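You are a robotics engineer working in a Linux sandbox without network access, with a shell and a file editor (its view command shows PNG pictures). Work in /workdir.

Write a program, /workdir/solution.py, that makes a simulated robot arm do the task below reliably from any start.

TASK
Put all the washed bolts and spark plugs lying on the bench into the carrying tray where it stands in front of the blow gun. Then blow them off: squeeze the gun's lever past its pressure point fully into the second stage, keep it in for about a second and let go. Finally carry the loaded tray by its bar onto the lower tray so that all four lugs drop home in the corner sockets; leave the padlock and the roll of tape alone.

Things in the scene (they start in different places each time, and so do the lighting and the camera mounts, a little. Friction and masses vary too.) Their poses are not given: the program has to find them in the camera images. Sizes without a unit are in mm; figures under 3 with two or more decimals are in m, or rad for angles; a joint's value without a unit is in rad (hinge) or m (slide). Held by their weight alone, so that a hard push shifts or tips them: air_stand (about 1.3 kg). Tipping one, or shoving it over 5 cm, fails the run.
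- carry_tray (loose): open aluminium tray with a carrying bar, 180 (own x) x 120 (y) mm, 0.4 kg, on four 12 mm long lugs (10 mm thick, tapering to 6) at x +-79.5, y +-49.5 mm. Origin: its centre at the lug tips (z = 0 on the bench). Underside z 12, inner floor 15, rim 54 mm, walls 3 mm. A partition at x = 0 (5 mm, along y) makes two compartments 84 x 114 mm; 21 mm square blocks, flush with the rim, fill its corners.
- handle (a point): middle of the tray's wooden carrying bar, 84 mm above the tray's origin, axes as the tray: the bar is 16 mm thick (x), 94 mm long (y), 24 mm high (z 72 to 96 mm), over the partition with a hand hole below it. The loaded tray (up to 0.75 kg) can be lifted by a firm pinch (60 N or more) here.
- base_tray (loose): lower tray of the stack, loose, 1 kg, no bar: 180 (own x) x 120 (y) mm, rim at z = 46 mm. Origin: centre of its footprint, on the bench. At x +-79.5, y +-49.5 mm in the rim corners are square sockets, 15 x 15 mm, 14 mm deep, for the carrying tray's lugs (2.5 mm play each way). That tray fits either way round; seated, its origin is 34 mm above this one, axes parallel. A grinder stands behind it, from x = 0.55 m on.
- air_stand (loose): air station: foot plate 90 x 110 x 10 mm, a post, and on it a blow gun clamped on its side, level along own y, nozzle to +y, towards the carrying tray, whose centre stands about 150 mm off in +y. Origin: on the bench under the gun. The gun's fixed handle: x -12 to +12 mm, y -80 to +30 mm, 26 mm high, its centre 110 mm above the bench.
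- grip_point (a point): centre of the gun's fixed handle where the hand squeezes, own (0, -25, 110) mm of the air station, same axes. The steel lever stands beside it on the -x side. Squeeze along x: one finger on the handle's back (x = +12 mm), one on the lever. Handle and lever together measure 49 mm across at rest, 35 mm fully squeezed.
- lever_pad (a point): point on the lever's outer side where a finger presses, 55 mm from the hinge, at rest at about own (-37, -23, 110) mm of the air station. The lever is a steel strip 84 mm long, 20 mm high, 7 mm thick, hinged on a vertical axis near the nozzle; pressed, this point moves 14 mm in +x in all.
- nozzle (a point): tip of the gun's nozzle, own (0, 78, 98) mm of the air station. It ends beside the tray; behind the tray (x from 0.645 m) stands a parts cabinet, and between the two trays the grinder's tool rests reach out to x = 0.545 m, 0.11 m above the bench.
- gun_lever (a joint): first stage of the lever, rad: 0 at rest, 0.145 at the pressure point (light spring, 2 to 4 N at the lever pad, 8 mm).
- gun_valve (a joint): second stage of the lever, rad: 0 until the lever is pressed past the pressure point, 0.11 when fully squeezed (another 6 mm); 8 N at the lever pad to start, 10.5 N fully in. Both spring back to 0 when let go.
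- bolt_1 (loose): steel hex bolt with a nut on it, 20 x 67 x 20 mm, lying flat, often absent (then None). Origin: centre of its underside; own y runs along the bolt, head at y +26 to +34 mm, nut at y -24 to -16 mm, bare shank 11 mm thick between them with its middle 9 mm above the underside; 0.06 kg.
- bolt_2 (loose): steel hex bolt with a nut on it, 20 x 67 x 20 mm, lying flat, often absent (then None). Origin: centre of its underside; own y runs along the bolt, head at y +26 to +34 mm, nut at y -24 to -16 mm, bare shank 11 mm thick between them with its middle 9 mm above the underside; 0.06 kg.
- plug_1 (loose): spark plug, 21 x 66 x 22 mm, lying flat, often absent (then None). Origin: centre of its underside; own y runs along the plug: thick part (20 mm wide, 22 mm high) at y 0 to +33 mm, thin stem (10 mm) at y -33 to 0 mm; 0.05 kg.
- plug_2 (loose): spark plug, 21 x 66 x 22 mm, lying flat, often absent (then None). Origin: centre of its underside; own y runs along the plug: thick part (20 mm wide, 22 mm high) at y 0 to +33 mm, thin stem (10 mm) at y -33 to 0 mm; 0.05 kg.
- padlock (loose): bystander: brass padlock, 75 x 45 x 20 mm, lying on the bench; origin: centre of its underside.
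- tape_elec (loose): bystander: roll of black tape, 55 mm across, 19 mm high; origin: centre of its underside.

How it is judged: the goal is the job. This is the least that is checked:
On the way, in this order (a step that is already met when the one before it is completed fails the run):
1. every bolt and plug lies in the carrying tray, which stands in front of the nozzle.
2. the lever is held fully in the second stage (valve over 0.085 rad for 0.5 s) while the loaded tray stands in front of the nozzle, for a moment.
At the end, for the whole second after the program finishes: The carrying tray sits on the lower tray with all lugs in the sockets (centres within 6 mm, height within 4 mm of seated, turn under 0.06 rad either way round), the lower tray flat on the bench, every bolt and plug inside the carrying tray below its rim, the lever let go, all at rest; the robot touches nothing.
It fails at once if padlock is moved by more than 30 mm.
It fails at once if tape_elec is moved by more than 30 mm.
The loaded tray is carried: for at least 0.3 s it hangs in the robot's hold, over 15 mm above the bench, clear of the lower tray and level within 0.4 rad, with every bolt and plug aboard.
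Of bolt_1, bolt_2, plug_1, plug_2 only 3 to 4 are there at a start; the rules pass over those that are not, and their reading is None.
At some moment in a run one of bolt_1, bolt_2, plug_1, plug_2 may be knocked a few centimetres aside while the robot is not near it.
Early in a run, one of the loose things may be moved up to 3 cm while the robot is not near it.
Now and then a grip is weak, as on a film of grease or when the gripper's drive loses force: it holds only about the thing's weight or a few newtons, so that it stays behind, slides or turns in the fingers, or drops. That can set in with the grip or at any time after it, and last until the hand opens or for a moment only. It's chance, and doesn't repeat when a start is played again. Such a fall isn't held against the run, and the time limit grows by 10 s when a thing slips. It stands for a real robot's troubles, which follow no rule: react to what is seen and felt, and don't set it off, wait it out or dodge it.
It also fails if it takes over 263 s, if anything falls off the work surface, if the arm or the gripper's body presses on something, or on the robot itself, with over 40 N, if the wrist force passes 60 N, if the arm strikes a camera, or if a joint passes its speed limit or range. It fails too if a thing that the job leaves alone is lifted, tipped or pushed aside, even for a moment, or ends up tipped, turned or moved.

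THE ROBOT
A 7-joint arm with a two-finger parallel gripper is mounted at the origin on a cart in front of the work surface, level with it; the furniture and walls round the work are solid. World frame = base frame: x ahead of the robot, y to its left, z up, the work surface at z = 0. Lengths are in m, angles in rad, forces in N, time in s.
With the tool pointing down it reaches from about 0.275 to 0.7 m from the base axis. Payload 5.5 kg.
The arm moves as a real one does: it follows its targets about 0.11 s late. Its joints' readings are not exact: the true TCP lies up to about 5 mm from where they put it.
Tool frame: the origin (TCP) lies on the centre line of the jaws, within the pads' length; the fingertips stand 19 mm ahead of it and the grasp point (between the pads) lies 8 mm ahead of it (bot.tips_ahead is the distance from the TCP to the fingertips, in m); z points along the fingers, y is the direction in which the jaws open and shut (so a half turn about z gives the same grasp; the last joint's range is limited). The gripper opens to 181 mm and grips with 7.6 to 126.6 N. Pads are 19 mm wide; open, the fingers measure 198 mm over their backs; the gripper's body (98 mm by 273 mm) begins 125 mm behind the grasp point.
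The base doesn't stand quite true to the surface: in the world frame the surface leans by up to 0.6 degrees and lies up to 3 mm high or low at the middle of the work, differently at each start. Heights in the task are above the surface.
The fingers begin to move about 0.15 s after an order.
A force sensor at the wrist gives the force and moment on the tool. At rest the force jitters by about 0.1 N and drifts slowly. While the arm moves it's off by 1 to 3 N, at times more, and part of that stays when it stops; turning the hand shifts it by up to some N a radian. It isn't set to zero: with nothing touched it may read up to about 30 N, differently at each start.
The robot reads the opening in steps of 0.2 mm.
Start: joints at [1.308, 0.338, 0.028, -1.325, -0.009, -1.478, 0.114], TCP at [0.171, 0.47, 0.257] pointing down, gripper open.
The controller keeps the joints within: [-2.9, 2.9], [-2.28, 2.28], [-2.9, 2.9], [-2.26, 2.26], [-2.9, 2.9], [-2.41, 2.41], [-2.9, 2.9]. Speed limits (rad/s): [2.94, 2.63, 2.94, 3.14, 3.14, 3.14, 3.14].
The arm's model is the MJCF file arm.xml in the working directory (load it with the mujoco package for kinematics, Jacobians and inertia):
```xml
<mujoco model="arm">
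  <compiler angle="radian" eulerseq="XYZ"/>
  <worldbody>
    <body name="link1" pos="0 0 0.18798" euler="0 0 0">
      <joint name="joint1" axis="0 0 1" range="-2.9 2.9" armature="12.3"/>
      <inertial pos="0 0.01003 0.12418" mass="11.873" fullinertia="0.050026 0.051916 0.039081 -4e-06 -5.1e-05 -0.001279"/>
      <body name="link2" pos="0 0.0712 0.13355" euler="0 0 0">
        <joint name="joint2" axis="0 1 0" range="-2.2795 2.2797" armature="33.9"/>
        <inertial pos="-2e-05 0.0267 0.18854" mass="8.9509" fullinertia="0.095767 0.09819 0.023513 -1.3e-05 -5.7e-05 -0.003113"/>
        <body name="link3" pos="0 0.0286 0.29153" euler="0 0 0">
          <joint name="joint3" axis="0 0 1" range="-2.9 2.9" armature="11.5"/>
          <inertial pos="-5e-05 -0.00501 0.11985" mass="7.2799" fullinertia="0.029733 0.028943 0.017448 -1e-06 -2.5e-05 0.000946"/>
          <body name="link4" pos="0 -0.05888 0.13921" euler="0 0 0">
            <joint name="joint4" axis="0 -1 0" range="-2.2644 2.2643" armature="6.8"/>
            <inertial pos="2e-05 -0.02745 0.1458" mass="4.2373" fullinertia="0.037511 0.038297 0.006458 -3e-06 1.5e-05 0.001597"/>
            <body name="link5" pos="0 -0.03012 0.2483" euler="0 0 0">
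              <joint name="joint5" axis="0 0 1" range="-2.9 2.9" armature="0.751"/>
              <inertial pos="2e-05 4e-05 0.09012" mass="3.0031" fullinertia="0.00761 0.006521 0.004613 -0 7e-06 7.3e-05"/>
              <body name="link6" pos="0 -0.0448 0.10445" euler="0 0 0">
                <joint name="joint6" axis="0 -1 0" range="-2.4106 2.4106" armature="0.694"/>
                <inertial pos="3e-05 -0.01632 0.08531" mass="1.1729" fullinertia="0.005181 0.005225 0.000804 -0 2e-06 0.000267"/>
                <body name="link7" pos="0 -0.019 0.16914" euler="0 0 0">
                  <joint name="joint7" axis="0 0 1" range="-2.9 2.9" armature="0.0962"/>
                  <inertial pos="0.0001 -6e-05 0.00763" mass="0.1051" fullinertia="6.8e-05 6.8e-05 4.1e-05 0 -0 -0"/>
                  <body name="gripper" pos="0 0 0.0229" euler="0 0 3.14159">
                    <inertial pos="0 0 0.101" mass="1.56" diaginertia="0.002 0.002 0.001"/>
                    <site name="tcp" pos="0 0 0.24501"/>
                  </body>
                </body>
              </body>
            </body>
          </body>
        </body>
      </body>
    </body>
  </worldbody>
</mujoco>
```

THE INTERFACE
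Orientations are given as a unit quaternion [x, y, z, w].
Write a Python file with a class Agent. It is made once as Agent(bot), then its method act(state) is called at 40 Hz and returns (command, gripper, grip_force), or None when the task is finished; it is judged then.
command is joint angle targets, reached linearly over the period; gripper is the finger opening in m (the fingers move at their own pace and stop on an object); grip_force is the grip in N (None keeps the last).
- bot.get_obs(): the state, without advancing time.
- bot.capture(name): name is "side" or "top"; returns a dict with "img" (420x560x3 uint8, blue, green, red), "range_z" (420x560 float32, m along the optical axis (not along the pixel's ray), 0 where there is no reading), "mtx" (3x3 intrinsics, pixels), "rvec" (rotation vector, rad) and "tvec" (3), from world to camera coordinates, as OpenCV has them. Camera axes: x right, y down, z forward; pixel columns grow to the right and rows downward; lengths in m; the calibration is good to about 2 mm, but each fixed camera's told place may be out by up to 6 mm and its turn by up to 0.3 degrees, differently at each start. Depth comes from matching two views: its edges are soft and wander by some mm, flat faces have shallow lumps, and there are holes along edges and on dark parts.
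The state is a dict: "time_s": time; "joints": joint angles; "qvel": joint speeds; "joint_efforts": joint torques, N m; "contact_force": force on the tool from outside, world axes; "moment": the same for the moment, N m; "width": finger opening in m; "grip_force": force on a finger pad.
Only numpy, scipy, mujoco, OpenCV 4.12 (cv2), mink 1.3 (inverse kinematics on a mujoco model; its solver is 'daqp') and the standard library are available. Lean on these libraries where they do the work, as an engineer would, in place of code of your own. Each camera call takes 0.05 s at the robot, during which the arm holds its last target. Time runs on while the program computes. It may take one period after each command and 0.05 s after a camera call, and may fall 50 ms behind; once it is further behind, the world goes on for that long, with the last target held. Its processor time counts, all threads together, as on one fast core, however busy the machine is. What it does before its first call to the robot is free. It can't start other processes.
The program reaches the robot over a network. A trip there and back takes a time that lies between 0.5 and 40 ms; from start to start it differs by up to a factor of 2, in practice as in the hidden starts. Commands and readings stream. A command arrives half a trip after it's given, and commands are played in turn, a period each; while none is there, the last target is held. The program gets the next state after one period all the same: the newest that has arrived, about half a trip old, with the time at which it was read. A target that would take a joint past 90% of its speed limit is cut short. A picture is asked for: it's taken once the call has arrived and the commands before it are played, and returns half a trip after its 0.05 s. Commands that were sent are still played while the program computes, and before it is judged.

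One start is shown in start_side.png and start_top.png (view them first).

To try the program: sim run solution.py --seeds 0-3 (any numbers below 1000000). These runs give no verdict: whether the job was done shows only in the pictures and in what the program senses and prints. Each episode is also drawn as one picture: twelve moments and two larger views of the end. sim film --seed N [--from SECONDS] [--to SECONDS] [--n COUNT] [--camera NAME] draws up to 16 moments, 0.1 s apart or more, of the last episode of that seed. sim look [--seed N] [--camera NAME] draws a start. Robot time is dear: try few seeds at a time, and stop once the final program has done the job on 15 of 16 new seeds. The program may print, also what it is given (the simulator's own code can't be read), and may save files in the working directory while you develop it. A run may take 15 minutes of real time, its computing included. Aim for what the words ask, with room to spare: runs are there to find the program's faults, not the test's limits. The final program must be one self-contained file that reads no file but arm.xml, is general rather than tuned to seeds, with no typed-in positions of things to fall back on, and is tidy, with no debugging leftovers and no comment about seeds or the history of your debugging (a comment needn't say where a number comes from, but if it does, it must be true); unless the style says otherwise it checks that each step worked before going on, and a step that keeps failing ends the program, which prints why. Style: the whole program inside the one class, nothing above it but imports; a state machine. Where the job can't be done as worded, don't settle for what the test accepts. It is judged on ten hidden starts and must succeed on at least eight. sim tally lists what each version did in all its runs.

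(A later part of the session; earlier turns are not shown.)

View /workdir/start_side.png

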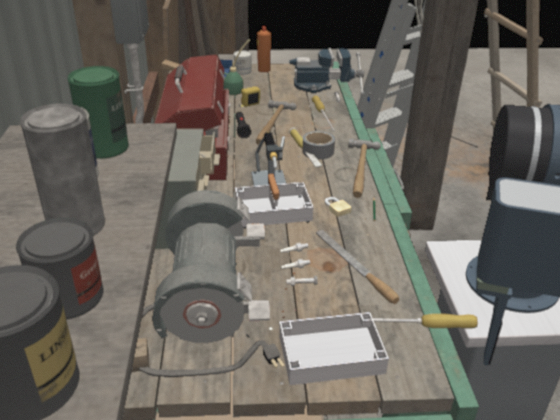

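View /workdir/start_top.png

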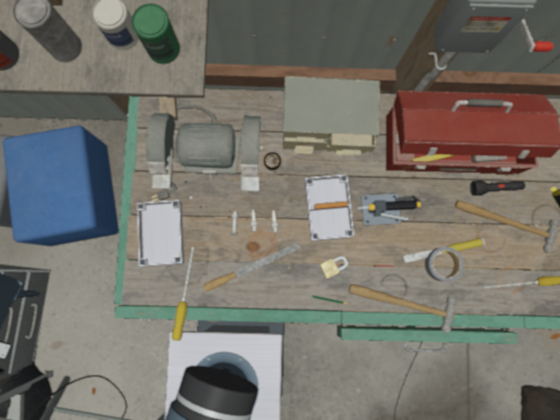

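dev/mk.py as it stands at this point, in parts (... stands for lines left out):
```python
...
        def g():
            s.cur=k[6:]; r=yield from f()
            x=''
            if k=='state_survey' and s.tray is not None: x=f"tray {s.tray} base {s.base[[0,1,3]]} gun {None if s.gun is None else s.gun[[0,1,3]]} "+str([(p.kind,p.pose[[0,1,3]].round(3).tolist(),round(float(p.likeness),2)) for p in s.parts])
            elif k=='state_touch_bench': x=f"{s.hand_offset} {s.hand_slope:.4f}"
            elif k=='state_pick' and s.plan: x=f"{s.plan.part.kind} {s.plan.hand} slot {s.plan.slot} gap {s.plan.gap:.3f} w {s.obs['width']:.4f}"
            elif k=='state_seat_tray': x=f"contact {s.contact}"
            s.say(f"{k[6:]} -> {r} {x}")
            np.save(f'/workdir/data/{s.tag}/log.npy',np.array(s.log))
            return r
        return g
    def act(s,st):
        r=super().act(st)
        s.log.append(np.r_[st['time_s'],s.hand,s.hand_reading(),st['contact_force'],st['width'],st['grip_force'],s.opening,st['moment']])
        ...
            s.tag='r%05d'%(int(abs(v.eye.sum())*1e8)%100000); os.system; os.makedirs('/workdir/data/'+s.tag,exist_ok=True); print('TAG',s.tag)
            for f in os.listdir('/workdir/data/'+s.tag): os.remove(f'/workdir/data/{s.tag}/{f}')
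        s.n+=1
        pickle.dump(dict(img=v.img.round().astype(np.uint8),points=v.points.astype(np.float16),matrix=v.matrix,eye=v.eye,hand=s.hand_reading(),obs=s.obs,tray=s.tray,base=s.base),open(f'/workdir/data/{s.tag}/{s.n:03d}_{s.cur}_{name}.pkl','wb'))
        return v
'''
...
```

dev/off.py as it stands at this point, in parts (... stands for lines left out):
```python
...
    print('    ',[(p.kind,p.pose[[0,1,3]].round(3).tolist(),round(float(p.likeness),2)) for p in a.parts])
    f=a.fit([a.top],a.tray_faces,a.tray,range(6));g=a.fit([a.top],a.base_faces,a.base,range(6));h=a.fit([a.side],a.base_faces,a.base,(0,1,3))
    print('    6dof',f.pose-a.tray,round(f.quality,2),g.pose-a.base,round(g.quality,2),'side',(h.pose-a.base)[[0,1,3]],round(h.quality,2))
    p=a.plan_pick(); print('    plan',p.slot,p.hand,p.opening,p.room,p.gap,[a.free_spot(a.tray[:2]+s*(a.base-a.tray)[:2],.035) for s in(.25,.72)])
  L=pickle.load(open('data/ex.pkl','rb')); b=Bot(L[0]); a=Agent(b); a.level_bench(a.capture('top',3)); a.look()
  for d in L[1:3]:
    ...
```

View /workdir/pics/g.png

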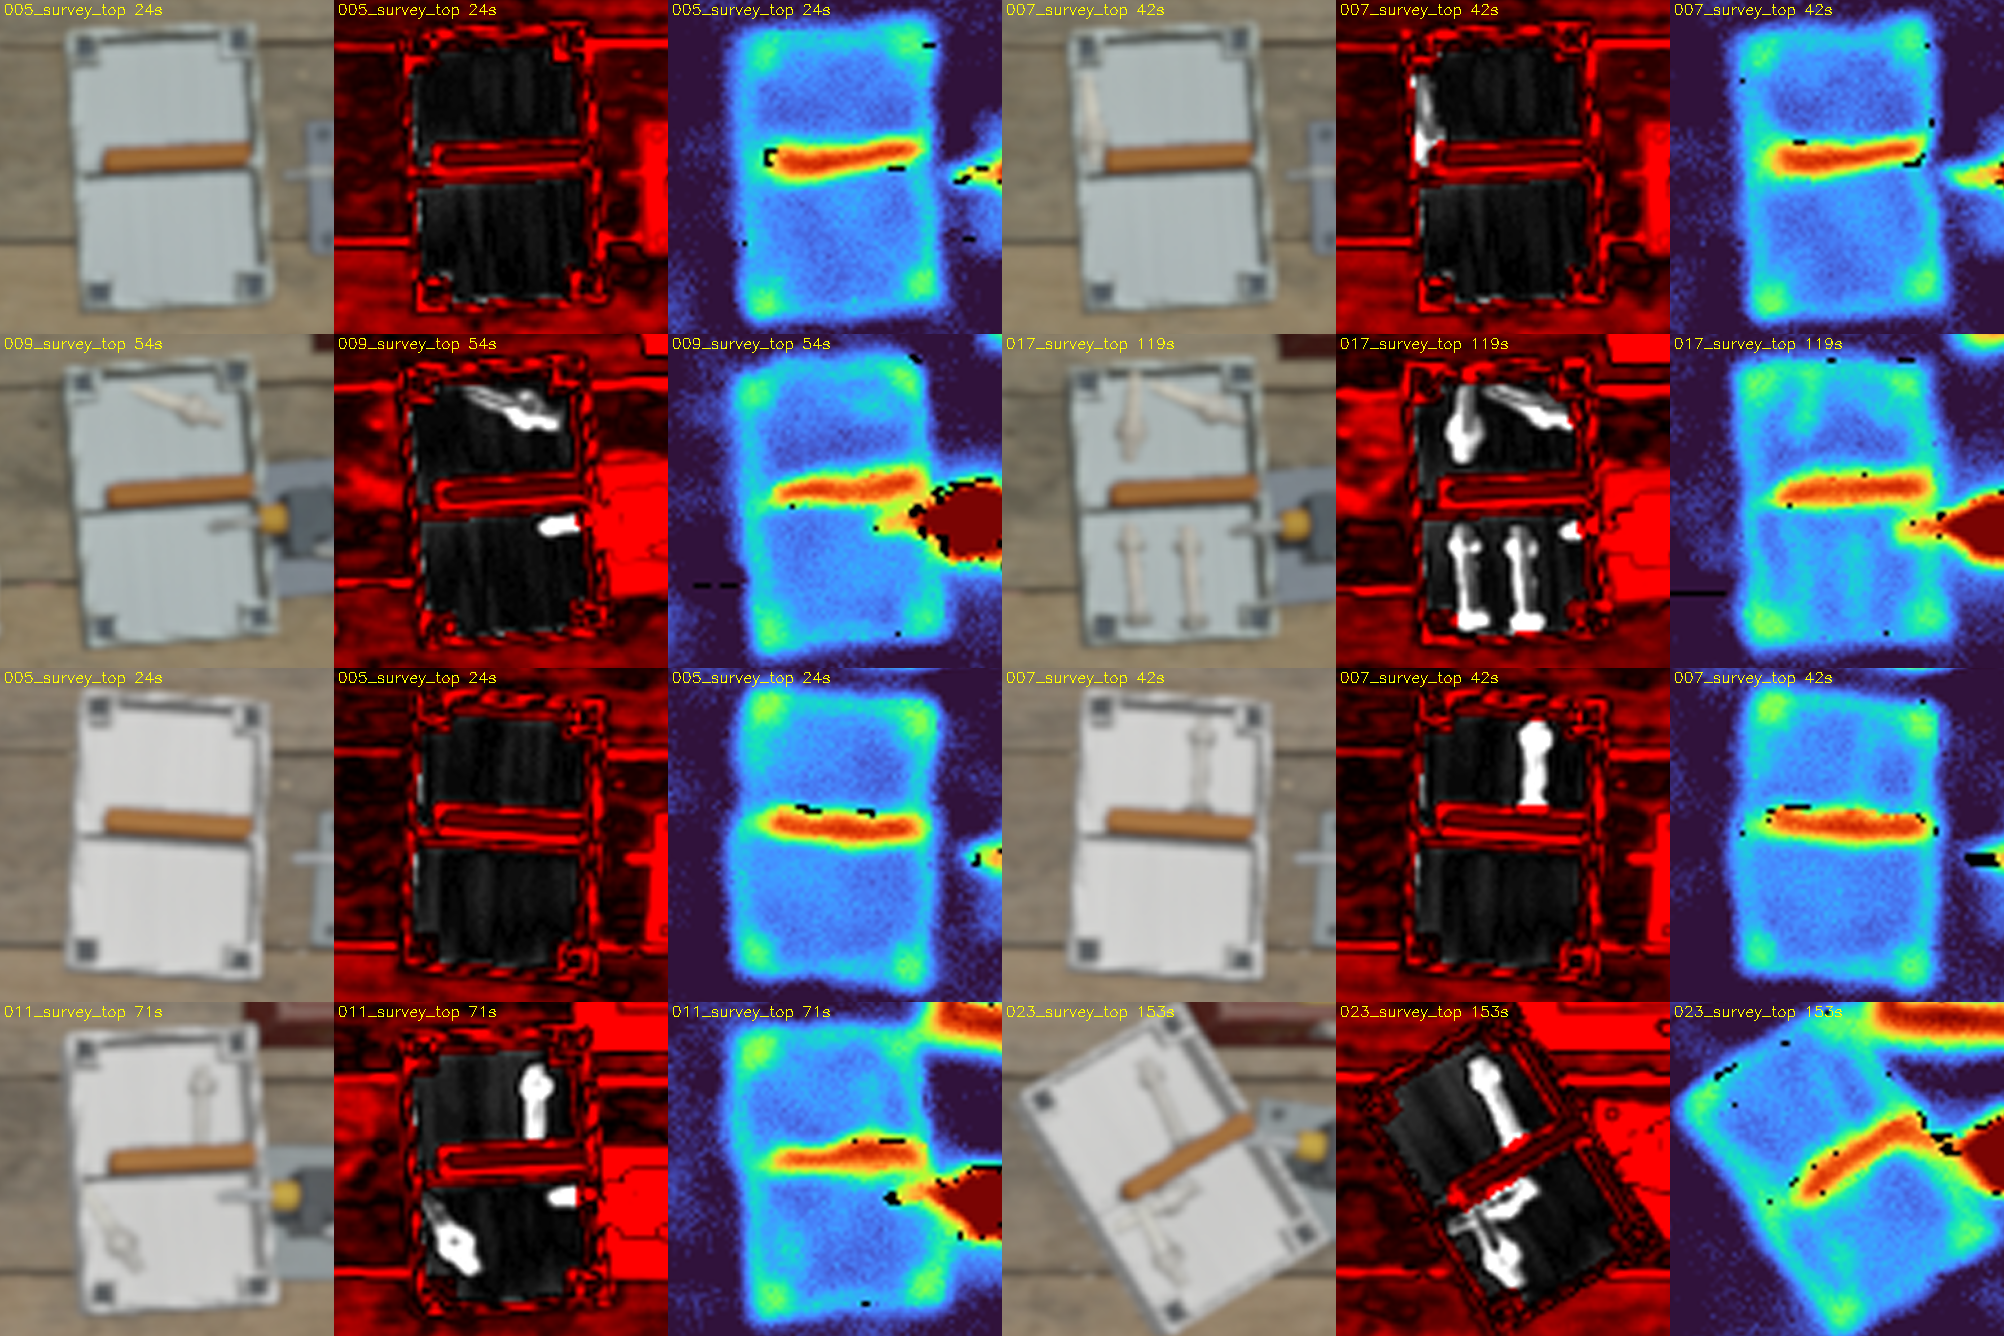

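```bash
cd /workdir; cat > dev/ed.py <<'E'
s=open('/workdir/solution.py').read()
def R(a,b):
    global s
    assert s.count(a)==1,(s.count(a),a); s=s.replace(a,b)
def B(a,b,new):
    global s
    i=s.index(a); j=s.index(b,i+1) if b else len(s); s=s[:i]+new+s[j:]
def W(): open('/workdir/solution.py','w').write(s)
E
cat > dev/p1.py <<'E'
from ed import *
B('    TIME_LIMIT','\n    # Things','''    TRIES = {"look": 4, "calibrate": 3, "touch": 4, "pick": 10, "sweep": 2, "squeeze": 4,
             "stack": 5}
''')
R('''    TRAY_FLOOR, TRAY_RIM, BAR_UNDERSIDE, BAR_TOP = 0.015, 0.054, 0.072, 0.096
    BASE_RIM, SEATED = 0.046, 0.034
''','''    LUGS = np.array(list(itertools.product((-0.0795, 0.0795), (-0.0495, 0.0495), [0.0])))
    TRAY_FLOOR, TRAY_RIM, BAR_TOP, BAR_WIDTH = 0.015, 0.054, 0.096, 0.016
    BAR_HOLD = 0.070        # height of the fingertips above the tray's origin when it is held
    LANE = 0.047            # own x at which a part fits between the bar and the end wall
    BASE_FLOOR, BASE_RIM, SEATED = 0.009, 0.046, 0.034
''')
B('    SLOTS =','    # Per kind','')
R('tray_model(0.009,','tray_model(self.BASE_FLOOR,')
R('''                                holds=(0.009, 0.014), width=0.020),
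    }
''','''                                holds=(0.009, 0.014), width=0.020),
    }
    PART_LENGTH = 0.067
''')
B('        self.obs = self.hand','        self.tries, self','''        self.side_offset = np.zeros(3)      # side camera's reading minus the top camera's
        self.obs = self.hand = self.home = self.contact = None
        self.opening, self.grip = 0.05, self.PART_GRIP
        self.top = self.side = self.backdrop = None
        self.uncovered = {}                 # each camera's last picture of the bare lower tray
        self.tray = self.base = self.gun = self.plan = None
        self.parts, self.load = [], np.empty((0, 2))
        self.total = self.aboard = 0
        self.calibrated = self.blown = False
''')
B('        if self.parts:\n            return self.attempt("pick"','        if not self.blown','''        if self.perches():
            return self.attempt("sweep", self.setback("a part lies on the tray's rim", "sweep"))
        if self.parts:
            return self.attempt("pick", "pick")
''')
B('    def state_pick','    def state_squeeze','''    def state_pick(self):
        self.plan = plan = self.plan_pick()
        if plan is None:
            return self.setback("no part on the bench can be gripped and stowed safely")
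        self.opening, self.grip = plan.opening, self.PART_GRIP
        yield from self.travel(self.at_height(0.055, plan.hand))
        yield from self.wait(0.15)
        if self.disturbed("side", self.spine(plan.part.pose), reach=3):
            return self.setback(f"the {plan.part.kind} has moved")
        free = yield from self.move(self.at_height(0.027), self.SLOW, guard=8)
        if not (free and (yield from self.feel_down(plan.hand[2], self.CREEP, 3.0))):
            return self.setback(f"a finger met something beside the {plan.part.kind}")
        sockets = self.place(self.tray, self.LUGS + [0.0, 0.0, self.TRAY_RIM])
        if self.disturbed("top", sockets, reach=4):
            return self.setback("the carrying tray has moved")
        yield from self.set_jaws(0.0)
        if not self.holds() or abs(self.obs["width"] - plan.width) > 0.012:
            return self.setback(f"the jaws did not close on the {plan.part.kind}", "let_go")
        return "move_aside" if plan.endwise else "stow"

    def state_stow(self):
        """Brings the part in low over a long wall, clear of the bar, and lays it down."""
        plan, floor = self.plan, self.tray[2]
        x, y, _ = self.own(self.tray, plan.release[:3])
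        entry = np.sign(self.own(self.tray, self.hand[:3])[1])
        start = self.at_height(floor + self.PART_CARRY_Z)
        gate, above = (np.r_[self.place(self.tray, [x + 0.008 * np.sign(x), along, 0.0])[:2],
                             start[2], plan.release[3:]] for along in (0.095 * entry, y))
        legs = [(target, self.CARRY)
                for target in (start, *self.route(start, gate, [0.045, 0.03], 0.07), above)]
        legs += [(self.at_height(floor + z, plan.release), self.SLOW / 2) for z in (0.062, 0.042)]
        plan.way = []
        for target, speed in legs:
            if not (yield from self.move(target, speed, guard=8, holding=True)):
                if self.holds():
                    return self.setback(f"the {plan.part.kind} caught on something", "take_back")
                return self.setback(f"the {plan.part.kind} slipped from the fingers", "let_go")
            plan.way.append(target)
        yield from self.feel_down(plan.release[2], self.CREEP, 4.0)
        if not self.holds():
            self.setback(f"the {plan.part.kind} slipped from the fingers inside the tray")
        return "let_go"

    def state_take_back(self):
        """Returns a part that sits badly in the fingers to where it lay."""
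        for target in reversed(self.plan.way):
            yield from self.move(target, self.CARRY)
        yield from self.feel_down(self.plan.hand[2] + 0.002, 1.5 * self.CREEP, 5.0)
        return "let_go"

    def state_move_aside(self):
        """Moves a hemmed-in part, held by its ends, to where the fingers fit beside it."""
        start, goal = self.at_height(0.035), self.at_height(0.035, self.plan.release)
        for target in (start, np.r_[goal[:3], start[3:]], goal):
            if not (yield from self.move(target, self.CARRY, guard=8, holding=True)):
                break
        yield from self.feel_down(self.plan.release[2], self.CREEP, 4.0)
        return "let_go"

    def state_let_go(self):
        yield from self.set_jaws(self.obs["width"] + 0.009)
        yield from self.move(self.at_height(self.hand[2] + 0.035), self.SLOW)
        return "survey"

    def state_sweep(self):
        """Tips a part off the rim into the tray with the closed fingers."""
        x, y = self.perches()[0]
        outside, inside = (np.r_[self.place(self.tray, [x, y * share, self.TRAY_RIM + 0.004]),
                                 self.tray[3], 0.1] for share in (1.55, 0.55))
        self.opening = 0.004
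        yield from self.travel(self.at_height(outside[2] + 0.025, outside))
        if (yield from self.feel_down(outside[2], self.CREEP, 3.0)):
            yield from self.move(inside, self.SLOW / 2, guard=6)
        return "survey"

''')
B('        def stroke','        self.opening = 0.0\n','''        def stroke(hand, opening, seconds):
            for step in np.linspace([*self.hand, self.opening], [*hand, opening],
                                    round(seconds / self.PERIOD)):
                self.opening = step[-1]
                yield self.command(step[:-1])

        slack, wide = self.GUN_AT_REST + 0.006, self.GUN_AT_REST + 0.03
        clear = hand_for(slack + 0.004)
        self.opening, self.grip = wide, self.GUN_GRIP
        yield from self.travel(self.at_height(0.135, clear))
        if not (yield from self.feel_down(clear[2], 2 * self.CREEP, 4.0)):
            return self.setback("a finger met the top of the gun")
        yield from stroke(hand_for(slack), slack, 0.8)
        yield from stroke(hand_for(self.GUN_SQUEEZED), self.GUN_SQUEEZED - 0.002, 1.8)
''')
B('            if (abs(self.obs["width"] - self.GUN_SQ','        yield from self.move(self.at_height(0.135)','''            if not (-0.005 < self.obs["width"] - self.GUN_SQUEEZED < 0.001
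                    and self.obs["grip_force"] > self.GUN_GRIP / 2):
                since = self.obs["time_s"]
        self.blown = self.obs["time_s"] - since >= 1.0
        self.opening = self.GUN_SQUEEZED
        yield from stroke(hand_for(slack), slack, 1.8)
        yield from self.set_jaws(wide)
''')
B('    def state_grip_tray','    def low_obstacles','''    def state_grip_tray(self):
        hand = self.hand_on_bar(self.tray)
        self.opening, self.grip = 0.04, self.TRAY_GRIP
        yield from self.travel(self.at_height(hand[2] + 0.038, hand))
        if not (yield from self.feel_down(hand[2], 2 * self.CREEP, 4.0)):
            return self.setback("a finger met the top of the bar")
        yield from self.ramp_jaws(self.BAR_WIDTH - 0.002, 0.7)
        yield from self.set_jaws(0.0)
        if abs(self.obs["width"] - self.BAR_WIDTH) > 0.004:
            return self.setback("the jaws did not close on the bar", "let_go")
        return "carry_tray"

    def state_carry_tray(self):
        """Carries the tray low, round the grinder, checking how it hangs at every stop."""
        above = self.hand_on_bar(self.base + [0, 0, self.BASE_RIM + 0.018, 0, 0, 0])
        if self.over_base(self.tray):
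            clear = max(above[2], self.hand[2] + 0.025)
            way = [self.at_height(clear), self.at_height(clear, above), above]
        else:
            start, gate = self.at_height(self.BAR_HOLD + self.TRAY_LIFT), above.copy()
            gate[:2] += self.turn(self.base[3]) @ [0.0, -0.15]
            low = self.route(start, self.at_height(start[2], gate), self.TRAY_HALF[::-1], 0.06)
            way = [start, *low, gate, above]
        for target in way:
            hang = self.tray[:4] - self.hand[:4]
            arrived = yield from self.move(target, 0.7 * self.CARRY, guard=20, holding=True)
            if not self.holds():
                return self.setback("the tray slipped from the fingers", "let_go")
            self.tray[:4] = self.hand[:4] + hang
            yield from self.watch_tray()
            if not arrived:
                return self.setback("the tray caught on something", "put_down")
            if not self.hangs_true():
                return self.setback("the tray slid or turned in the fingers", "put_down")
        return "seat_tray"

    def state_seat_tray(self):
        """Lines the lugs up with the sockets by sight, then lowers them in by touch."""
        for _ in range(5):
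            error = self.base - self.tray
            error[2] = self.BASE_RIM + 0.007 - self.place(self.tray, self.LUGS)[:, 2].min()
            if np.hypot(*error[:2]) < 0.001 and abs(error[2]) < 0.002 and abs(error[3]) < 0.008:
                break
            if not (yield from self.move(self.hand + np.r_[error[:4], 0.0], self.CREEP,
                                         guard=12, holding=True)):
                return self.setback("the tray slipped or caught over the sockets", "put_down")
            yield from self.watch_tray()
        return "put_down"

    def state_put_down(self):
        """Lowers the tray until whatever is below takes its weight."""
        support = self.BASE_RIM if self.overlap(self.tray) else 0.0
        free = self.place(self.tray, self.LUGS)[:, 2].min() - support - 0.007
        if free < 0.003 or (yield from self.feel_down(self.hand[2] - free, self.CREEP, 5.0)):
            yield from self.feel_down(self.hand[2] - 0.025, self.FEEL, 7.0)
        return "let_go"

    def watch_tray(self):
        """Measures the pose of the tray in the hand with both cameras."""
        yield from self.wait(0.3)
        views = self.capture("top", 1), self.capture("side", 1)
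        fits = [self.fit(views, self.tray_faces, self.tray, range(6), self.uncovered)]
        if fits[0].quality < 0.93:
            fits += [self.fit(views, self.tray_faces, self.tray - [0, 0, sag, 0, 0, 0], range(6),
                              self.uncovered) for sag in (0.01, 0.02)]
        self.tray = max(fits, key=lambda fit: fit.quality).pose
        yield from self.wait(0.1)

    # ------------------------------------------------------------------ checks

    def holds(self):
        return self.obs["width"] > 0.005

    def hangs_true(self):
        slip = self.hand - self.hand_on_bar(self.tray)
        return slip[2] < 0.009 and abs(slip[4]) < 0.07

    def over_base(self, pose):
        return self.base is not None and self.overlap(pose, margin=0.015)

    def overlap(self, pose, margin=0.0):
        """Whether the carrying tray at a pose reaches over the lower tray."""
        cover = self.own(self.base, self.patch(pose, self.TRAY_HALF))
        return self.box_gap(cover[:, :2], self.TRAY_HALF).min() <= margin

    def is_seated(self):
        error = self.tray - self.base
        lugs = self.place(self.tray, self.LUGS)[:, 2]
        return (np.hypot(*error[:2]) < 0.008 and abs(error[3]) < 0.06
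                and np.abs(lugs - self.SEATED).max() < 0.006)

    def perches(self):
        """Own x and y of the stretches of the tray's long walls on which something lies."""
        points = self.own(self.tray, self.top.points[self.in_area(self.top.points)])
        found = []
        for spot in itertools.product((-self.LANE, self.LANE), (0.058, -0.058)):
            heights = points[self.box_gap(points[:, :2] - spot, [0.013, 0.014]) == 0, 2]
            if len(heights) and 0.040 < np.percentile(heights, 75) < 0.075:
                found.append(spot)
        return found

    # ---------------------------------------------------------------- planning

    def hand_on_bar(self, tray):
        return np.r_[self.place(tray, [0.0, 0.0, self.BAR_HOLD]), tray[3] + np.pi / 2, tray[4]]

    def plan_pick(self):
        """The part, grip, lean and place in the tray that leave the hand most room."""
        tall = self.points_above(0.09)
        tall = tall[self.box_gap(self.own(self.tray, tall)[:, :2], self.TRAY_HALF) > 0]
        bar = self.patch(self.tray + [0, 0, self.BAR_TOP, 0, 0, 0], (0.008, 0.047))
        tall = np.vstack([tall, bar])
        slots, plans = self.free_slots(), []
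        for part, endwise in itertools.product(self.parts, (False, True)):
            grip = self.best_grip(part, endwise)
            for (x, y, merit), lean, flip in itertools.product(slots, (0, 0.1, 0.2, 0.3), (1, -1)):
                yaw = self.wrap(grip.frame[3] - flip * np.pi / 2)
                tips = 0.0025 + self.PAD_HALF * lean
                hand = np.r_[self.place(grip.frame, [grip.shift, grip.hold, tips]), yaw, lean]
                inside = [x - flip * grip.hold, y, self.TRAY_FLOOR + tips + 0.0015]
                release = np.r_[self.place(self.tray, inside), self.tray[3], lean]
                gap = min(self.hand_gap(hand, tall), self.hand_gap(release, tall))
                score = (grip.room + min(gap, 0.015) + merit - 0.01 * lean - 0.001 * abs(yaw)
                         - 0.1 * endwise)
                if abs(yaw) < 2.0 and gap > 0.002 and grip.room > 0.001:
                    plans.append(SimpleNamespace(part=part, endwise=endwise, hand=hand,
                                                 release=release, opening=grip.opening,
                                                 width=grip.width, score=score))
        plan = max(plans, key=lambda plan: plan.score, default=None)
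        if plan and plan.endwise:
            spot = self.free_spot(plan.hand[:2], 0.06, but=plan.part)
            plan.release = np.r_[spot, plan.hand[2] + 0.001, plan.hand[3:]]
        return plan

    def free_slots(self):
        """Per compartment, own x and y of the best place for a part, and how good it is."""
        slots = []
        for x in (self.LANE, -self.LANE):
            load = self.load[self.load[:, 0] * x > 0]
            merit, y = max(
                (self.box_gap(load - [x, y], [0.033, 0.0]).min(initial=0.028)
                 - 0.3 * abs(abs(y) - 0.021) - 0.01 * y, y) for y in np.linspace(-0.027, 0.027, 19))
            slots.append((x, y, merit - 3 * len(load) * self.CELL ** 2))
        return slots

    def best_grip(self, part, endwise):
        """The grip across a part, or over its ends, with most room round the fingers."""
        kind = self.KINDS[part.kind]
        frame = part.pose + [0, 0, 0, endwise * np.pi / 2, 0, 0]
        width = self.PART_LENGTH if endwise else kind.width
        others = self.own(frame, self.low_obstacles(part))[:, :2]
        others = others[np.linalg.norm(others, axis=1) < 0.09]
        finger = np.array([self.FINGER_THICKNESS / 2, self.PAD_HALF])

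        def room(side, hold, play):
            centre = [side * (width / 2 + play + finger[0]), hold]
            return self.box_gap(others - centre, finger).min(initial=play)

        grips = []
        for hold in (0.0, 0.005, -0.005) if endwise else kind.holds:
            (room_a, a), (room_b, b) = (
                max((room(side, hold, play), play) for play in np.arange(0.002, 0.0135, 0.001))
                for side in (-1, 1))
            grips.append(SimpleNamespace(frame=frame, width=width, hold=hold, shift=(b - a) / 2,
                                         opening=width + a + b, room=min(room_a, room_b, 0.006)))
        return max(grips, key=lambda grip: grip.room)

''')
B('        def patch(pose','        seen = self.points_above(0.022)','')
R('[seen] + [patch(pose','[seen] + [self.patch(pose')
R('def free_spot(self, wish, radius):','def free_spot(self, wish, radius, but=None):')
R('self.low_obstacles()[:, :2]','self.low_obstacles(but)[:, :2]')
R('self.body_gap(np.r_[s','self.hand_gap(np.r_[s')
B('        local = [self.turn(yaw).T','        blocked = np.zeros','''        extent = np.max([np.abs(self.turn(yaw)) @ half for yaw in (start[3], goal[3])], axis=0)
''')
B('        points = np.unique(np.round','        extent','')
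R('self.to_cells(points).round()','self.to_cells(points[:, :2])')
B('    def body_gap','    def points_above','''    def hand_gap(self, hand, points):
        """How near the gripper's body and the fingers' shafts come to some points."""
        local = self.own([*hand[:4], 0.0, -hand[4]], points)
        fingers = self.box_gap(local[:, :2], [self.PAD_HALF, 0.035]).min()
        local[:, 2] = np.minimum(local[:, 2] - self.BODY_ABOVE_TIPS, 0.0)
        return min(fingers, self.box_gap(local, [*self.BODY_HALF, 0.0]).min())

''')
B('        count = int(np.ceil','    def travel','''        pace = self.PERIOD / max(seconds, swing / 1.1, self.PERIOD)
        rest, trail, u, brake = self.obs["contact_force"], [start], 0.0, 1.0
        while u < 1.0 and brake > 0.0:
            u = min(u + pace * brake, 1.0)
            yield self.command(start + span * u ** 3 * (10 - 15 * u + 6 * u * u))
            trail.append(self.hand)
            if holding and not self.holds():
                brake -= 0.125
            if guard and np.linalg.norm(self.obs["contact_force"] - rest) > guard + 3 * angle:
                for hand in trail[:-14:-2]:
                    yield self.command(hand)
                return False
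        return not holding or self.holds()

''')
R('''        yield from self.move(self.at_height(max(self.hand[2], self.TRAVEL_Z)), self.FAST)
        yield from self.move(self.at_height(max(target[2], self.TRAVEL_Z), target), self.FAST)
''','''        clear = self.TRAVEL_Z + self.tray[2] / 2
        yield from self.move(self.at_height(max(self.hand[2], clear)), self.FAST)
        yield from self.move(self.at_height(max(target[2], clear), target), self.FAST)
''')
R('''            yield self.command(self.at_height(max(z, self.hand[2] - speed * self.PERIOD)))
''','''            speed = min(speed, self.FEEL + 2 * (self.hand[2] - z))
            yield self.command(self.at_height(max(z, self.hand[2] - speed * self.PERIOD)))
''')
R('''    @staticmethod
    def box_gap''','''    def patch(self, pose, half):
        """Points that cover a rectangle about a thing's origin."""
        xs, ys = (np.linspace(-h, h, int(h / 0.002) + 1) for h in half)
        return self.place(pose, np.stack(np.meshgrid(xs, ys, 0.0), axis=-1).reshape(-1, 3))

    @staticmethod
    def box_gap''')
R('''        matrix = shots[0]["mtx"]''','''        if name == "side":
            eye -= self.side_offset
        matrix = shots[0]["mtx"]''')
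R('SimpleNamespace(img=img,','SimpleNamespace(name=name, img=img,')
B('        before = getattr(self, name)','    def warm_blobs','''        before, now = getattr(self, name), self.capture(name, 1)
        change = np.abs(now.img[..., 0] - before.img[..., 0]) > 30
        watched = self.discs(before, points, reach)
        if name == "top":
            watched &= ~ndimage.binary_dilation(now.points[..., 2] > 0.1, iterations=5)
        return change[watched].sum() > max(0.1 * watched.sum(), 12)

    def discs(self, view, points, radius):
        """The pixels within a radius of where a camera sees some points."""
        mask = np.zeros(view.img.shape[:2], np.uint8)
        for pixel in self.project(view, points).round().astype(int).tolist():
            cv2.circle(mask, pixel, radius, 1, -1)
        return mask > 0

    # ------------------------------------------------------------- recognition

    def look(self):
        """Finds everything afresh; returns the name of what is missing, if anything."""
        self.top, self.side = self.capture("top", 4), self.capture("side", 1)
        if (tray := self.find_tray()) is None:
            return "the carrying tray"
        self.tray = tray
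        if not self.over_base(tray):
            if (base := self.find_base()) is None:
                return "the lower tray"
            self.base = base
            self.register_side()
        if (gun := self.find_gun()) is not None:
            self.gun = gun
        elif not self.blown:
            return "the blow gun"
        return self.count_parts()

    def count_parts(self):
        """Accounts for every part, on the bench or in the tray."""
        candidates = self.find_parts()
        self.parts = [part for part in candidates if part.likeness > 0.88]
        if self.backdrop is None:
            if not 3 <= len(self.parts) <= 4:
                return "three or four parts"
            self.total, self.backdrop = len(self.parts), self.bare_bench()
        load, counted = self.find_load()
        grown = (len(load) - len(self.load)) * self.CELL ** 2 > 250e-6
        self.load = load
        self.aboard = min(max(counted, self.aboard + grown), self.total - len(self.parts))
        self.parts = candidates[:self.total - self.aboard]
        if self.aboard < self.total and not self.parts and not self.perches():
            return "one of the parts, on the bench or in the tray"
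        return None

    def register_side(self):
        """Ties the side camera to the top camera by the lower tray, which both see well."""
        if not self.calibrated:
            seen = max((self.fit([self.side], self.base_faces, self.base + [0, dy, 0, 0, 0, 0],
                                 (0, 1, 2)) for dy in (-0.01, 0.0, 0.01)),
                       key=lambda fit: fit.quality)
            self.side_offset += (seen.pose - self.base)[:3]
            self.side = self.capture("side", 1)
        for view in (self.top, self.side):
            tray = ndimage.binary_dilation(self.silhouette(view, self.tray, self.tray_faces),
                                           iterations=3)
            self.uncovered[view.name] = self.paint_out(view, tray)

''')
B('        fits = []\n        for centre, heading, length, width in self.warm','        blue = self.flat_map(self.top, self.top.img[..., 0], 0.02)','''        fits = []
        for centre, heading, length, width in self.warm_blobs(self.BAR_TOP, 0.06, 0.17):
            if 0.06 < length < 0.12 and 0.008 < width < 0.03:
                guess = np.array([*centre, 0.0, self.wrap(heading - np.pi / 2, np.pi), 0.0, 0.0])
                fits.append(self.fit_tray(guess))
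        return max(fits, key=lambda fit: fit.quality).pose if fits else None

    def fit_tray(self, standing):
        """The tray's pose, given where it would be if it stood flat on the bench."""
        bar = self.place(standing, [0.0, 0.0, self.BAR_TOP])
        inside = self.discs(self.top, self.patch(standing + [0, 0, 0.025, 0, 0, 0], (0.07, 0.03)), 1)
        inside &= ~self.discs(self.top, self.patch(np.r_[bar, standing[3:]], (0.018, 0.06)), 1)
        floor = self.own(standing, self.top.points[inside & self.in_area(self.top.points)])
        terms = np.column_stack([floor[:, :2], np.ones(len(floor))])
        slope_x, slope_y, height = np.linalg.lstsq(terms, floor[:, 2], rcond=None)[0]
        lift = height - self.TRAY_FLOOR - 0.003
        if lift < 0.009 and not self.over_base(standing):
            return self.fit([self.top], self.tray_faces, standing, (0, 1, 3))
        bar += (self.top.eye - bar) * lift / (self.top.eye[2] - bar[2])
        fits = []
        for roll, pitch in ((0.0, 0.0), np.arctan([slope_y, -slope_x])):
            guess = np.r_[bar, standing[3], roll, pitch]
            guess[:3] = self.place(guess, [0.0, 0.0, -self.BAR_TOP])
            rough = self.fit([self.top], self.tray_faces, guess, (0, 1, 3, 4, 5), self.uncovered)
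            fits.append(self.fit([self.top, self.side], self.tray_faces, rough.pose, range(6),
                                 self.uncovered))
        return max(fits, key=lambda fit: fit.quality)

    def find_base(self):
        """The lower tray, from its bright floor."""
''')
R('''        floors = ndimage.binary_opening(blue > 1.4 * np.median(blue), iterations=5)
''','''        other = self.flat_map(self.top, self.silhouette(self.top, self.tray, self.tray_faces), 0.02)
        floors = ndimage.binary_opening((blue > 1.4 * np.median(blue)) & (other == 0), iterations=5)
''')
R('''            if (0.14 < length < 0.21 and 0.09 < width < 0.14
                    and np.hypot(*(centre - self.tray[:2])) > 0.11):
''','''            if 0.14 < length < 0.21 and 0.09 < width < 0.14:
''')
B('        blue = self.top.img[..., 0]\n        ground','        ground = (','        blue, green, _ = cv2.split(self.top.img)\n')
B('        shine[self.trays_mask()','        grid = np.moveaxis(np.mgrid[-22','''        padlock = ndimage.binary_opening((green - blue > 32) & (blue > 0.56 * metal), iterations=3)
        shine[self.equipment_mask() | (self.top.points[..., 2] > 0.05)
              | ndimage.binary_dilation(padlock, iterations=8)] = 0.0
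        return self.match_parts(self.flat_map(self.top, shine, 0.01))

    def match_parts(self, shine):
        """Possible parts, likeliest first, in a map that is 1 on metal and 0 elsewhere."""
''')
R('part.likeness > likeness and','part.likeness > 0.65 and')
B('    def spine','    def find_fingers','''    def find_load(self):
        """Own x and y of whatever covers the tray's floor, and how many parts that makes."""
        corner, size, crop = self.window(self.top, self.tray_faces, self.tray)
        floor = np.zeros(self.top.img.shape[:2], bool)
        floor[crop] = self.draw(self.top, self.tray_faces, self.tray, corner, size)[..., 0] > 0.97
        floor = ndimage.binary_erosion(floor)
        unlike = np.linalg.norm(self.top.img - np.median(self.top.img[floor], axis=0), axis=2)
        level = self.tray[2] + self.TRAY_FLOOR + 0.01
        covered = self.flat_map(self.top, unlike * floor, level) > 14
        labels, _ = ndimage.label(ndimage.binary_opening(ndimage.binary_closing(covered)))
        areas = np.bincount(labels.ravel())[1:] * self.CELL ** 2
        kept = np.flatnonzero(areas > 200e-6)
        cells = np.argwhere(np.isin(labels, kept + 1)) * self.CELL + self.AREA_LOW
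        load = self.own(self.tray, np.column_stack([cells, np.full(len(cells), level)]))[:, :2]
        return load, int(np.maximum(np.round(areas[kept] / 1100e-6), 1).sum())

    def spine(self, pose):
        return self.place(pose, np.linspace([0.0, -0.03, 0.01], [0.0, 0.03, 0.01], 13))

    def silhouette(self, view, pose, faces):
        mask = np.zeros(view.img.shape[:2], np.uint8)
        pixels = self.project(view, self.place(pose, faces.corners.reshape(-1, 3)))
        return cv2.fillConvexPoly(mask, cv2.convexHull(pixels.round().astype(np.int32)), 1) > 0

    def equipment_mask(self):
        """The top picture's pixels that show a tray or the air station."""
        foot = np.r_[self.place(self.gun, [0.0, 0.035, -0.1]), self.gun[3:]]
        station = np.vstack([self.patch(foot, (0.05, 0.075)), self.patch(self.gun, (0.05, 0.07))])
        return ndimage.binary_dilation(self.silhouette(self.top, self.tray, self.tray_faces)
                                       | self.silhouette(self.top, self.base, self.base_faces)
                                       | self.discs(self.top, station, 2))

    def bare_bench(self):
        """The top picture with the equipment and the parts painted out."""
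        mask = ndimage.binary_dilation(self.equipment_mask(), iterations=2)
        for part in self.parts:
            mask |= self.discs(self.top, self.spine(part.pose), 6)
        return self.paint_out(self.top, mask)

    @staticmethod
    def paint_out(view, mask):
        return cv2.inpaint(view.img.astype(np.uint8), mask.astype(np.uint8), 3,
                           cv2.INPAINT_TELEA).astype(np.float32)

''')
B('    def fit(self',None,'''    def window(self, view, faces, pose):
        """Corner, size and slice of the piece of a picture round a model."""
        pixels = self.project(view, self.place(pose, faces.corners.reshape(-1, 3)))
        limit = np.array(view.img.shape[1::-1])
        corner = np.clip(pixels.min(axis=0).astype(int) - 6, 0, limit - 8)
        end = np.clip(pixels.max(axis=0).astype(int) + 8, corner + 8, limit)
        return corner, end - corner, np.s_[corner[1]:end[1], corner[0]:end[0]]

    def fit(self, views, faces, guess, free, backdrops=None):
        """Refines some coordinates of a pose until the drawn model matches the pictures.

        The shades' colours are solved for along with the pose, so lighting does not matter.
        """
        pose = np.array(guess, float)
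        nudges = np.diag([0.001, 0.001, 0.0015, 0.012, 0.02, 0.02])[list(free)]
        windows = []
        for view in views:
            corner, size, crop = self.window(view, faces, pose)
            hidden = view.points[crop][..., 2] > pose[2] + self.BAR_TOP + 0.015
            shown = ~ndimage.binary_dilation(hidden, iterations=4)
            if shown.sum() > 200:
                seen = view.img[crop][shown]
                behind = backdrops[view.name][crop][shown] if backdrops else 0.0
                windows.append((view, corner, size, shown, seen, behind))
        if not windows:
            return SimpleNamespace(pose=pose, quality=0.0)
        for _ in range(15):
            rows, errors, spread = zip(*(self.compare(faces, pose, nudges, *window)
                                         for window in windows))
            step = np.linalg.lstsq(np.vstack(rows), np.concatenate(errors), rcond=0.02)[0]
            pose += np.clip(step, -4, 4) @ nudges
            if np.abs(step).max() < 0.1:
                break
        quality = 1 - np.var(np.concatenate(errors)) / np.var(np.concatenate(spread))
        return SimpleNamespace(pose=pose, quality=quality)

    def compare(self, faces, pose, nudges, view, corner, size, shown, seen, behind):
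        """For one picture: the drawing's change per nudge, its error, and the contrast."""
        def shares(at):
            return self.draw(view, faces, at, corner, size)[shown]

        def paint(mix):
            return mix @ colours + mix[:, -1:] * behind

        here, weight = shares(pose), np.ones((len(seen), 1))
        for _ in range(3):
            colours = np.linalg.lstsq(here * weight, (seen - here[:, -1:] * behind) * weight,
                                      rcond=1e-3)[0].clip(0, 255)
            error = seen - paint(here)
            weight = (1 + np.mean(error ** 2, axis=1, keepdims=True) / 20 ** 2) ** -0.5
        rows = [(paint(shares(pose + nudge) - shares(pose - nudge)) * weight).ravel() / 2
                for nudge in nudges]
        return (np.column_stack(rows), (error * weight).ravel(),
                ((seen - seen.mean(axis=0)) * weight).ravel())
''')
W()
E
cd dev; python p1.py; cd ..
python - <<'E'
s=open('dev/mk.py').read()
s=s.replace("slot {s.plan.slot} gap {s.plan.gap:.3f}","to {s.own(s.tray,s.plan.release[:3])} sc {s.plan.score:.3f}").replace("k=='state_seat_tray'","k=='state_put_down'")
s=s.replace('x=f"tray {s.tray}','x=f"aboard {s.aboard}/{s.total} area {len(s.load)*4} tray {s.tray}')
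s=s.replace("""            s.say(f"{k[6:]} -> {r} {x}")""","""            if x: s.say(f"{k[6:]} -> {r} {x}")""")
s=s.replace("    def act(s,st):","""    def fit(s,*a):
        r=super().fit(*a); s.q=r.quality; return r
    def watch_tray(s):
        yield from super().watch_tray()
        s.say(f"   held: at {s.tray[:3]} slip {s.hand_reading()-s.hand_on_bar(s.tray)} pitch {s.tray[5]:.3f} q {s.q:.3f}")
    def act(s,st):""").replace("tray=s.tray,","tray=s.tray,cam=name,")
open('dev/mk.py','w').write(s)
s=open('dev/off.py').read()
s=s.replace("p=a.plan_pick(); print('    plan',p.slot,p.hand,p.opening,p.room,p.gap,","t=time.process_time();p=a.plan_pick(); print('    plan',round(time.process_time()-t,2),a.aboard,a.perches(),a.side_offset,p.hand,p.opening,p.score,")
open('dev/off.py','w').write(s)
E
python dev/off.py | grep -v -e 6dof | cut -c1-170
```

```text
0 None 2.65s [ 0.5549 -0.3001 -0.0637] [ 0.4233  0.205  -0.153 ] [ 0.5207 -0.4729 -0.0923] [0.0181 0.1752]
     [('plug', [0.493, -0.074, 1.749], 0.97), ('bolt', [0.479, -0.139, 1.537], 0.97), ('plug', [0.459, -0.018, 1.606], 0.96)]
    plan 0.15 0 [] [-0.0064  0.0049 -0.0079] [ 0.4765 -0.1389  0.0025 -0.0341  0.    ] 0.037 0.049175932778892525 [array([ 0.494 , -0.1878]), array([0.4601, 0.0636])]
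1 None 2.38s [ 0.5218 -0.2804  0.0306] [ 0.4205  0.1849 -0.0936] [ 0.507  -0.4477  0.0146] [0.0173 0.167 ]
     [('plug', [0.453, -0.125, 1.43], 0.97), ('plug', [0.477, -0.071, 1.455], 0.97), ('bolt', [0.482, 0.055, 1.627], 0.96), ('bolt', [0.469, -0.005, 1.72], 0.95)]
    plan 0.19 0 [] [ 0.0033 -0.0081 -0.0059] [0.4787 0.0547 0.0025 0.0564 0.    ] 0.037 0.04915359584743905 [array([ 0.4895, -0.1781]), array([0.4139, 0.0336])]
2 None 2.74s [ 0.5407 -0.2984 -0.1532] [ 0.4168  0.1962 -0.1058] [ 0.5142 -0.4703 -0.0746] [0.0137 0.1734]
     [('bolt', [0.471, -0.131, 1.439], 0.96), ('plug', [0.482, 0.052, 1.601], 0.96), ('plug', [0.497, -0.071, 1.651], 0.95), ('bolt', [0.469, -0.012, 1.624], 0.94)]
    plan 0.19 0 [] [ 0.0015  0.0016 -0.0166] [0.4731 0.0521 0.0025 0.0305 0.    ] 0.046 0.049179542902158604 [array([ 0.5027, -0.1818]), array([0.4165, 0.0787])]
3 None 2.76s [ 0.506  -0.3085 -0.0307] [ 0.422   0.1698 -0.0027] [ 0.5067 -0.4787  0.0342] [0.0052 0.1701]
     [('plug', [0.465, -0.139, 1.682], 0.96), ('plug', [0.454, -0.016, 1.485], 0.96), ('bolt', [0.491, 0.041, 1.741], 0.95)]
    plan 0.15 0 [] [ 0.0009  0.0047 -0.0052] [ 0.4449 -0.0159  0.0025 -0.086   0.    ] 0.044000000000000004 0.04912397186192399 [array([ 0.485 , -0.1889]), array([0.4175,
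4 None 2.58s [ 0.5495 -0.2948 -0.141 ] [ 0.4243  0.1969 -0.013 ] [ 0.5216 -0.4644 -0.0781] [0.0147 0.1713]
     [('plug', [0.462, -0.128, 1.758], 0.97), ('plug', [0.49, -0.066, 1.406], 0.97), ('bolt', [0.47, -0.005, 1.604], 0.97), ('bolt', [0.48, 0.05, 1.501], 0.96)]
    plan 0.19 0 [] [ 0.0038 -0.0108  0.0063] [ 0.4671 -0.0054  0.0025  0.0333  0.    ] 0.037 0.049176721870033885 [array([ 0.4832, -0.1719]), array([0.4593, 0.1012])]
5 None 2.48s [ 0.5316 -0.2867 -0.1192] [ 0.4072  0.2062 -0.0853] [ 0.5224 -0.4561 -0.0346] [0.0033 0.1696]
     [('plug', [0.465, -0.13, 1.738], 0.98), ('plug', [0.468, -0.018, 1.372], 0.97), ('bolt', [0.487, 0.048, 1.382], 0.96), ('bolt', [0.48, -0.075, 1.694], 0.96)]
    plan 0.18 0 [] [-0.0009  0.0007 -0.0056] [ 0.4774 -0.0751  0.0025  0.1233  0.    ] 0.037 0.04908669923400473 [array([ 0.4935, -0.1775]), array([0.4211, 0.0752])]
6 None 2.45s [ 0.5457 -0.2848 -0.1626] [ 0.4206  0.1994 -0.1015] [ 0.5264 -0.4586 -0.0767] [0.006  0.1748]
     [('plug', [0.48, -0.077, 1.442], 0.97), ('plug', [0.48, 0.05, 1.658], 0.97), ('bolt', [0.461, -0.133, 1.484], 0.96)]
    plan 0.16 0 [] [ 0.0014  0.0026 -0.0001] [ 0.4584 -0.1327  0.0025 -0.0872  0.    ] 0.037 0.04912282552868359 [array([ 0.4515, -0.1777]), array([0.4417, 0.0918])]
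7 None 2.43s [ 0.5357 -0.281  -0.0011] [ 0.4231  0.188  -0.0624] [ 0.5202 -0.4561 -0.038 ] [0.0088 0.1756]
     [('plug', [0.493, -0.073, 1.745], 0.97), ('bolt', [0.471, 0.045, 1.586], 0.97), ('bolt', [0.46, -0.018, 1.769], 0.96)]
    plan 0.15 0 [] [ 0.0011  0.0025 -0.0001] [0.4677 0.0449 0.0025 0.0156 0.    ] 0.037 0.049194388486163594 [array([ 0.4935, -0.1638]), array([0.4406, 0.0917])]
8 None 2.24s [ 0.5209 -0.2844  0.0379] [ 0.407   0.1843 -0.074 ] [ 0.5132 -0.4551  0.074 ] [0.0204 0.1697]
     [('bolt', [0.476, -0.078, 1.539], 0.96), ('plug', [0.476, -0.022, 1.474], 0.96), ('bolt', [0.459, -0.142, 1.622], 0.95)]
    plan 0.15 0 [] [-0.0011  0.0006 -0.0051] [ 0.4728 -0.0778  0.0025 -0.0322  0.    ] 0.037 0.04917778183341468 [array([ 0.4924, -0.1882]), array([0.4389, 0.0531])]
9 None 7.59s [ 0.5379 -0.295   0.1219] [ 0.4119  0.1884 -0.1341] [ 0.5328 -0.4709  0.0656] [0.0166 0.1752]
     [('plug', [0.467, -0.01, 1.755], 0.97), ('bolt', [0.484, -0.071, 1.685], 0.96), ('bolt', [0.498, 0.051, 1.662], 0.96), ('plug', [0.46, -0.13, 1.585], 0.95)]
    plan 0.18 0 [] [-0.0045  0.0026 -0.0112] [ 0.4514 -0.13    0.0025  0.0147  0.    ] 0.046 0.04919533816674276 [array([ 0.4994, -0.1741]), array([0.4262, 0.0531])]
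10 None 6.19s [ 0.5498 -0.3064 -0.0175] [ 0.4162  0.209  -0.0482] [ 0.5276 -0.4735 -0.06  ] [0.0121 0.1681]
     [('plug', [0.483, 0.046, 1.744], 0.97), ('bolt', [0.47, -0.13, 1.732], 0.96), ('bolt', [0.474, -0.07, 1.745], 0.96)]
    plan 0.14 0 [] [-0.0011  0.0014 -0.003 ] [ 0.4666 -0.1301  0.0025  0.1616  0.    ] 0.037 0.0490483976791678 [array([ 0.4954, -0.1776]), array([0.4396, 0.0857])]
11 None 6.40s [ 0.5176 -0.2921 -0.1522] [0.4203 0.1918 0.0053] [ 0.4987 -0.4663 -0.0844] [0.0042 0.1751]
     [('plug', [0.463, -0.137, 1.68], 0.96), ('plug', [0.477, -0.075, 1.542], 0.95), ('bolt', [0.471, -0.018, 1.69], 0.95)]
    plan 0.16 0 [] [ 0.012  -0.0166 -0.0187] [ 0.4684 -0.0747  0.0025 -0.0285  0.    ] 0.046 0.049181524097605164 [array([ 0.4933, -0.1851]), array([0.4475, 0.0563])]
[ 0.4294  0.0429  0.2258  1.5705 -0.457 ] [ 0.0026 -0.0016] 0.04543752900000442
[ 0.4     0.0426  0.1261  1.5702 -0.4563] [ 0.0024 -0.001 ] 0.046000761000001944
```

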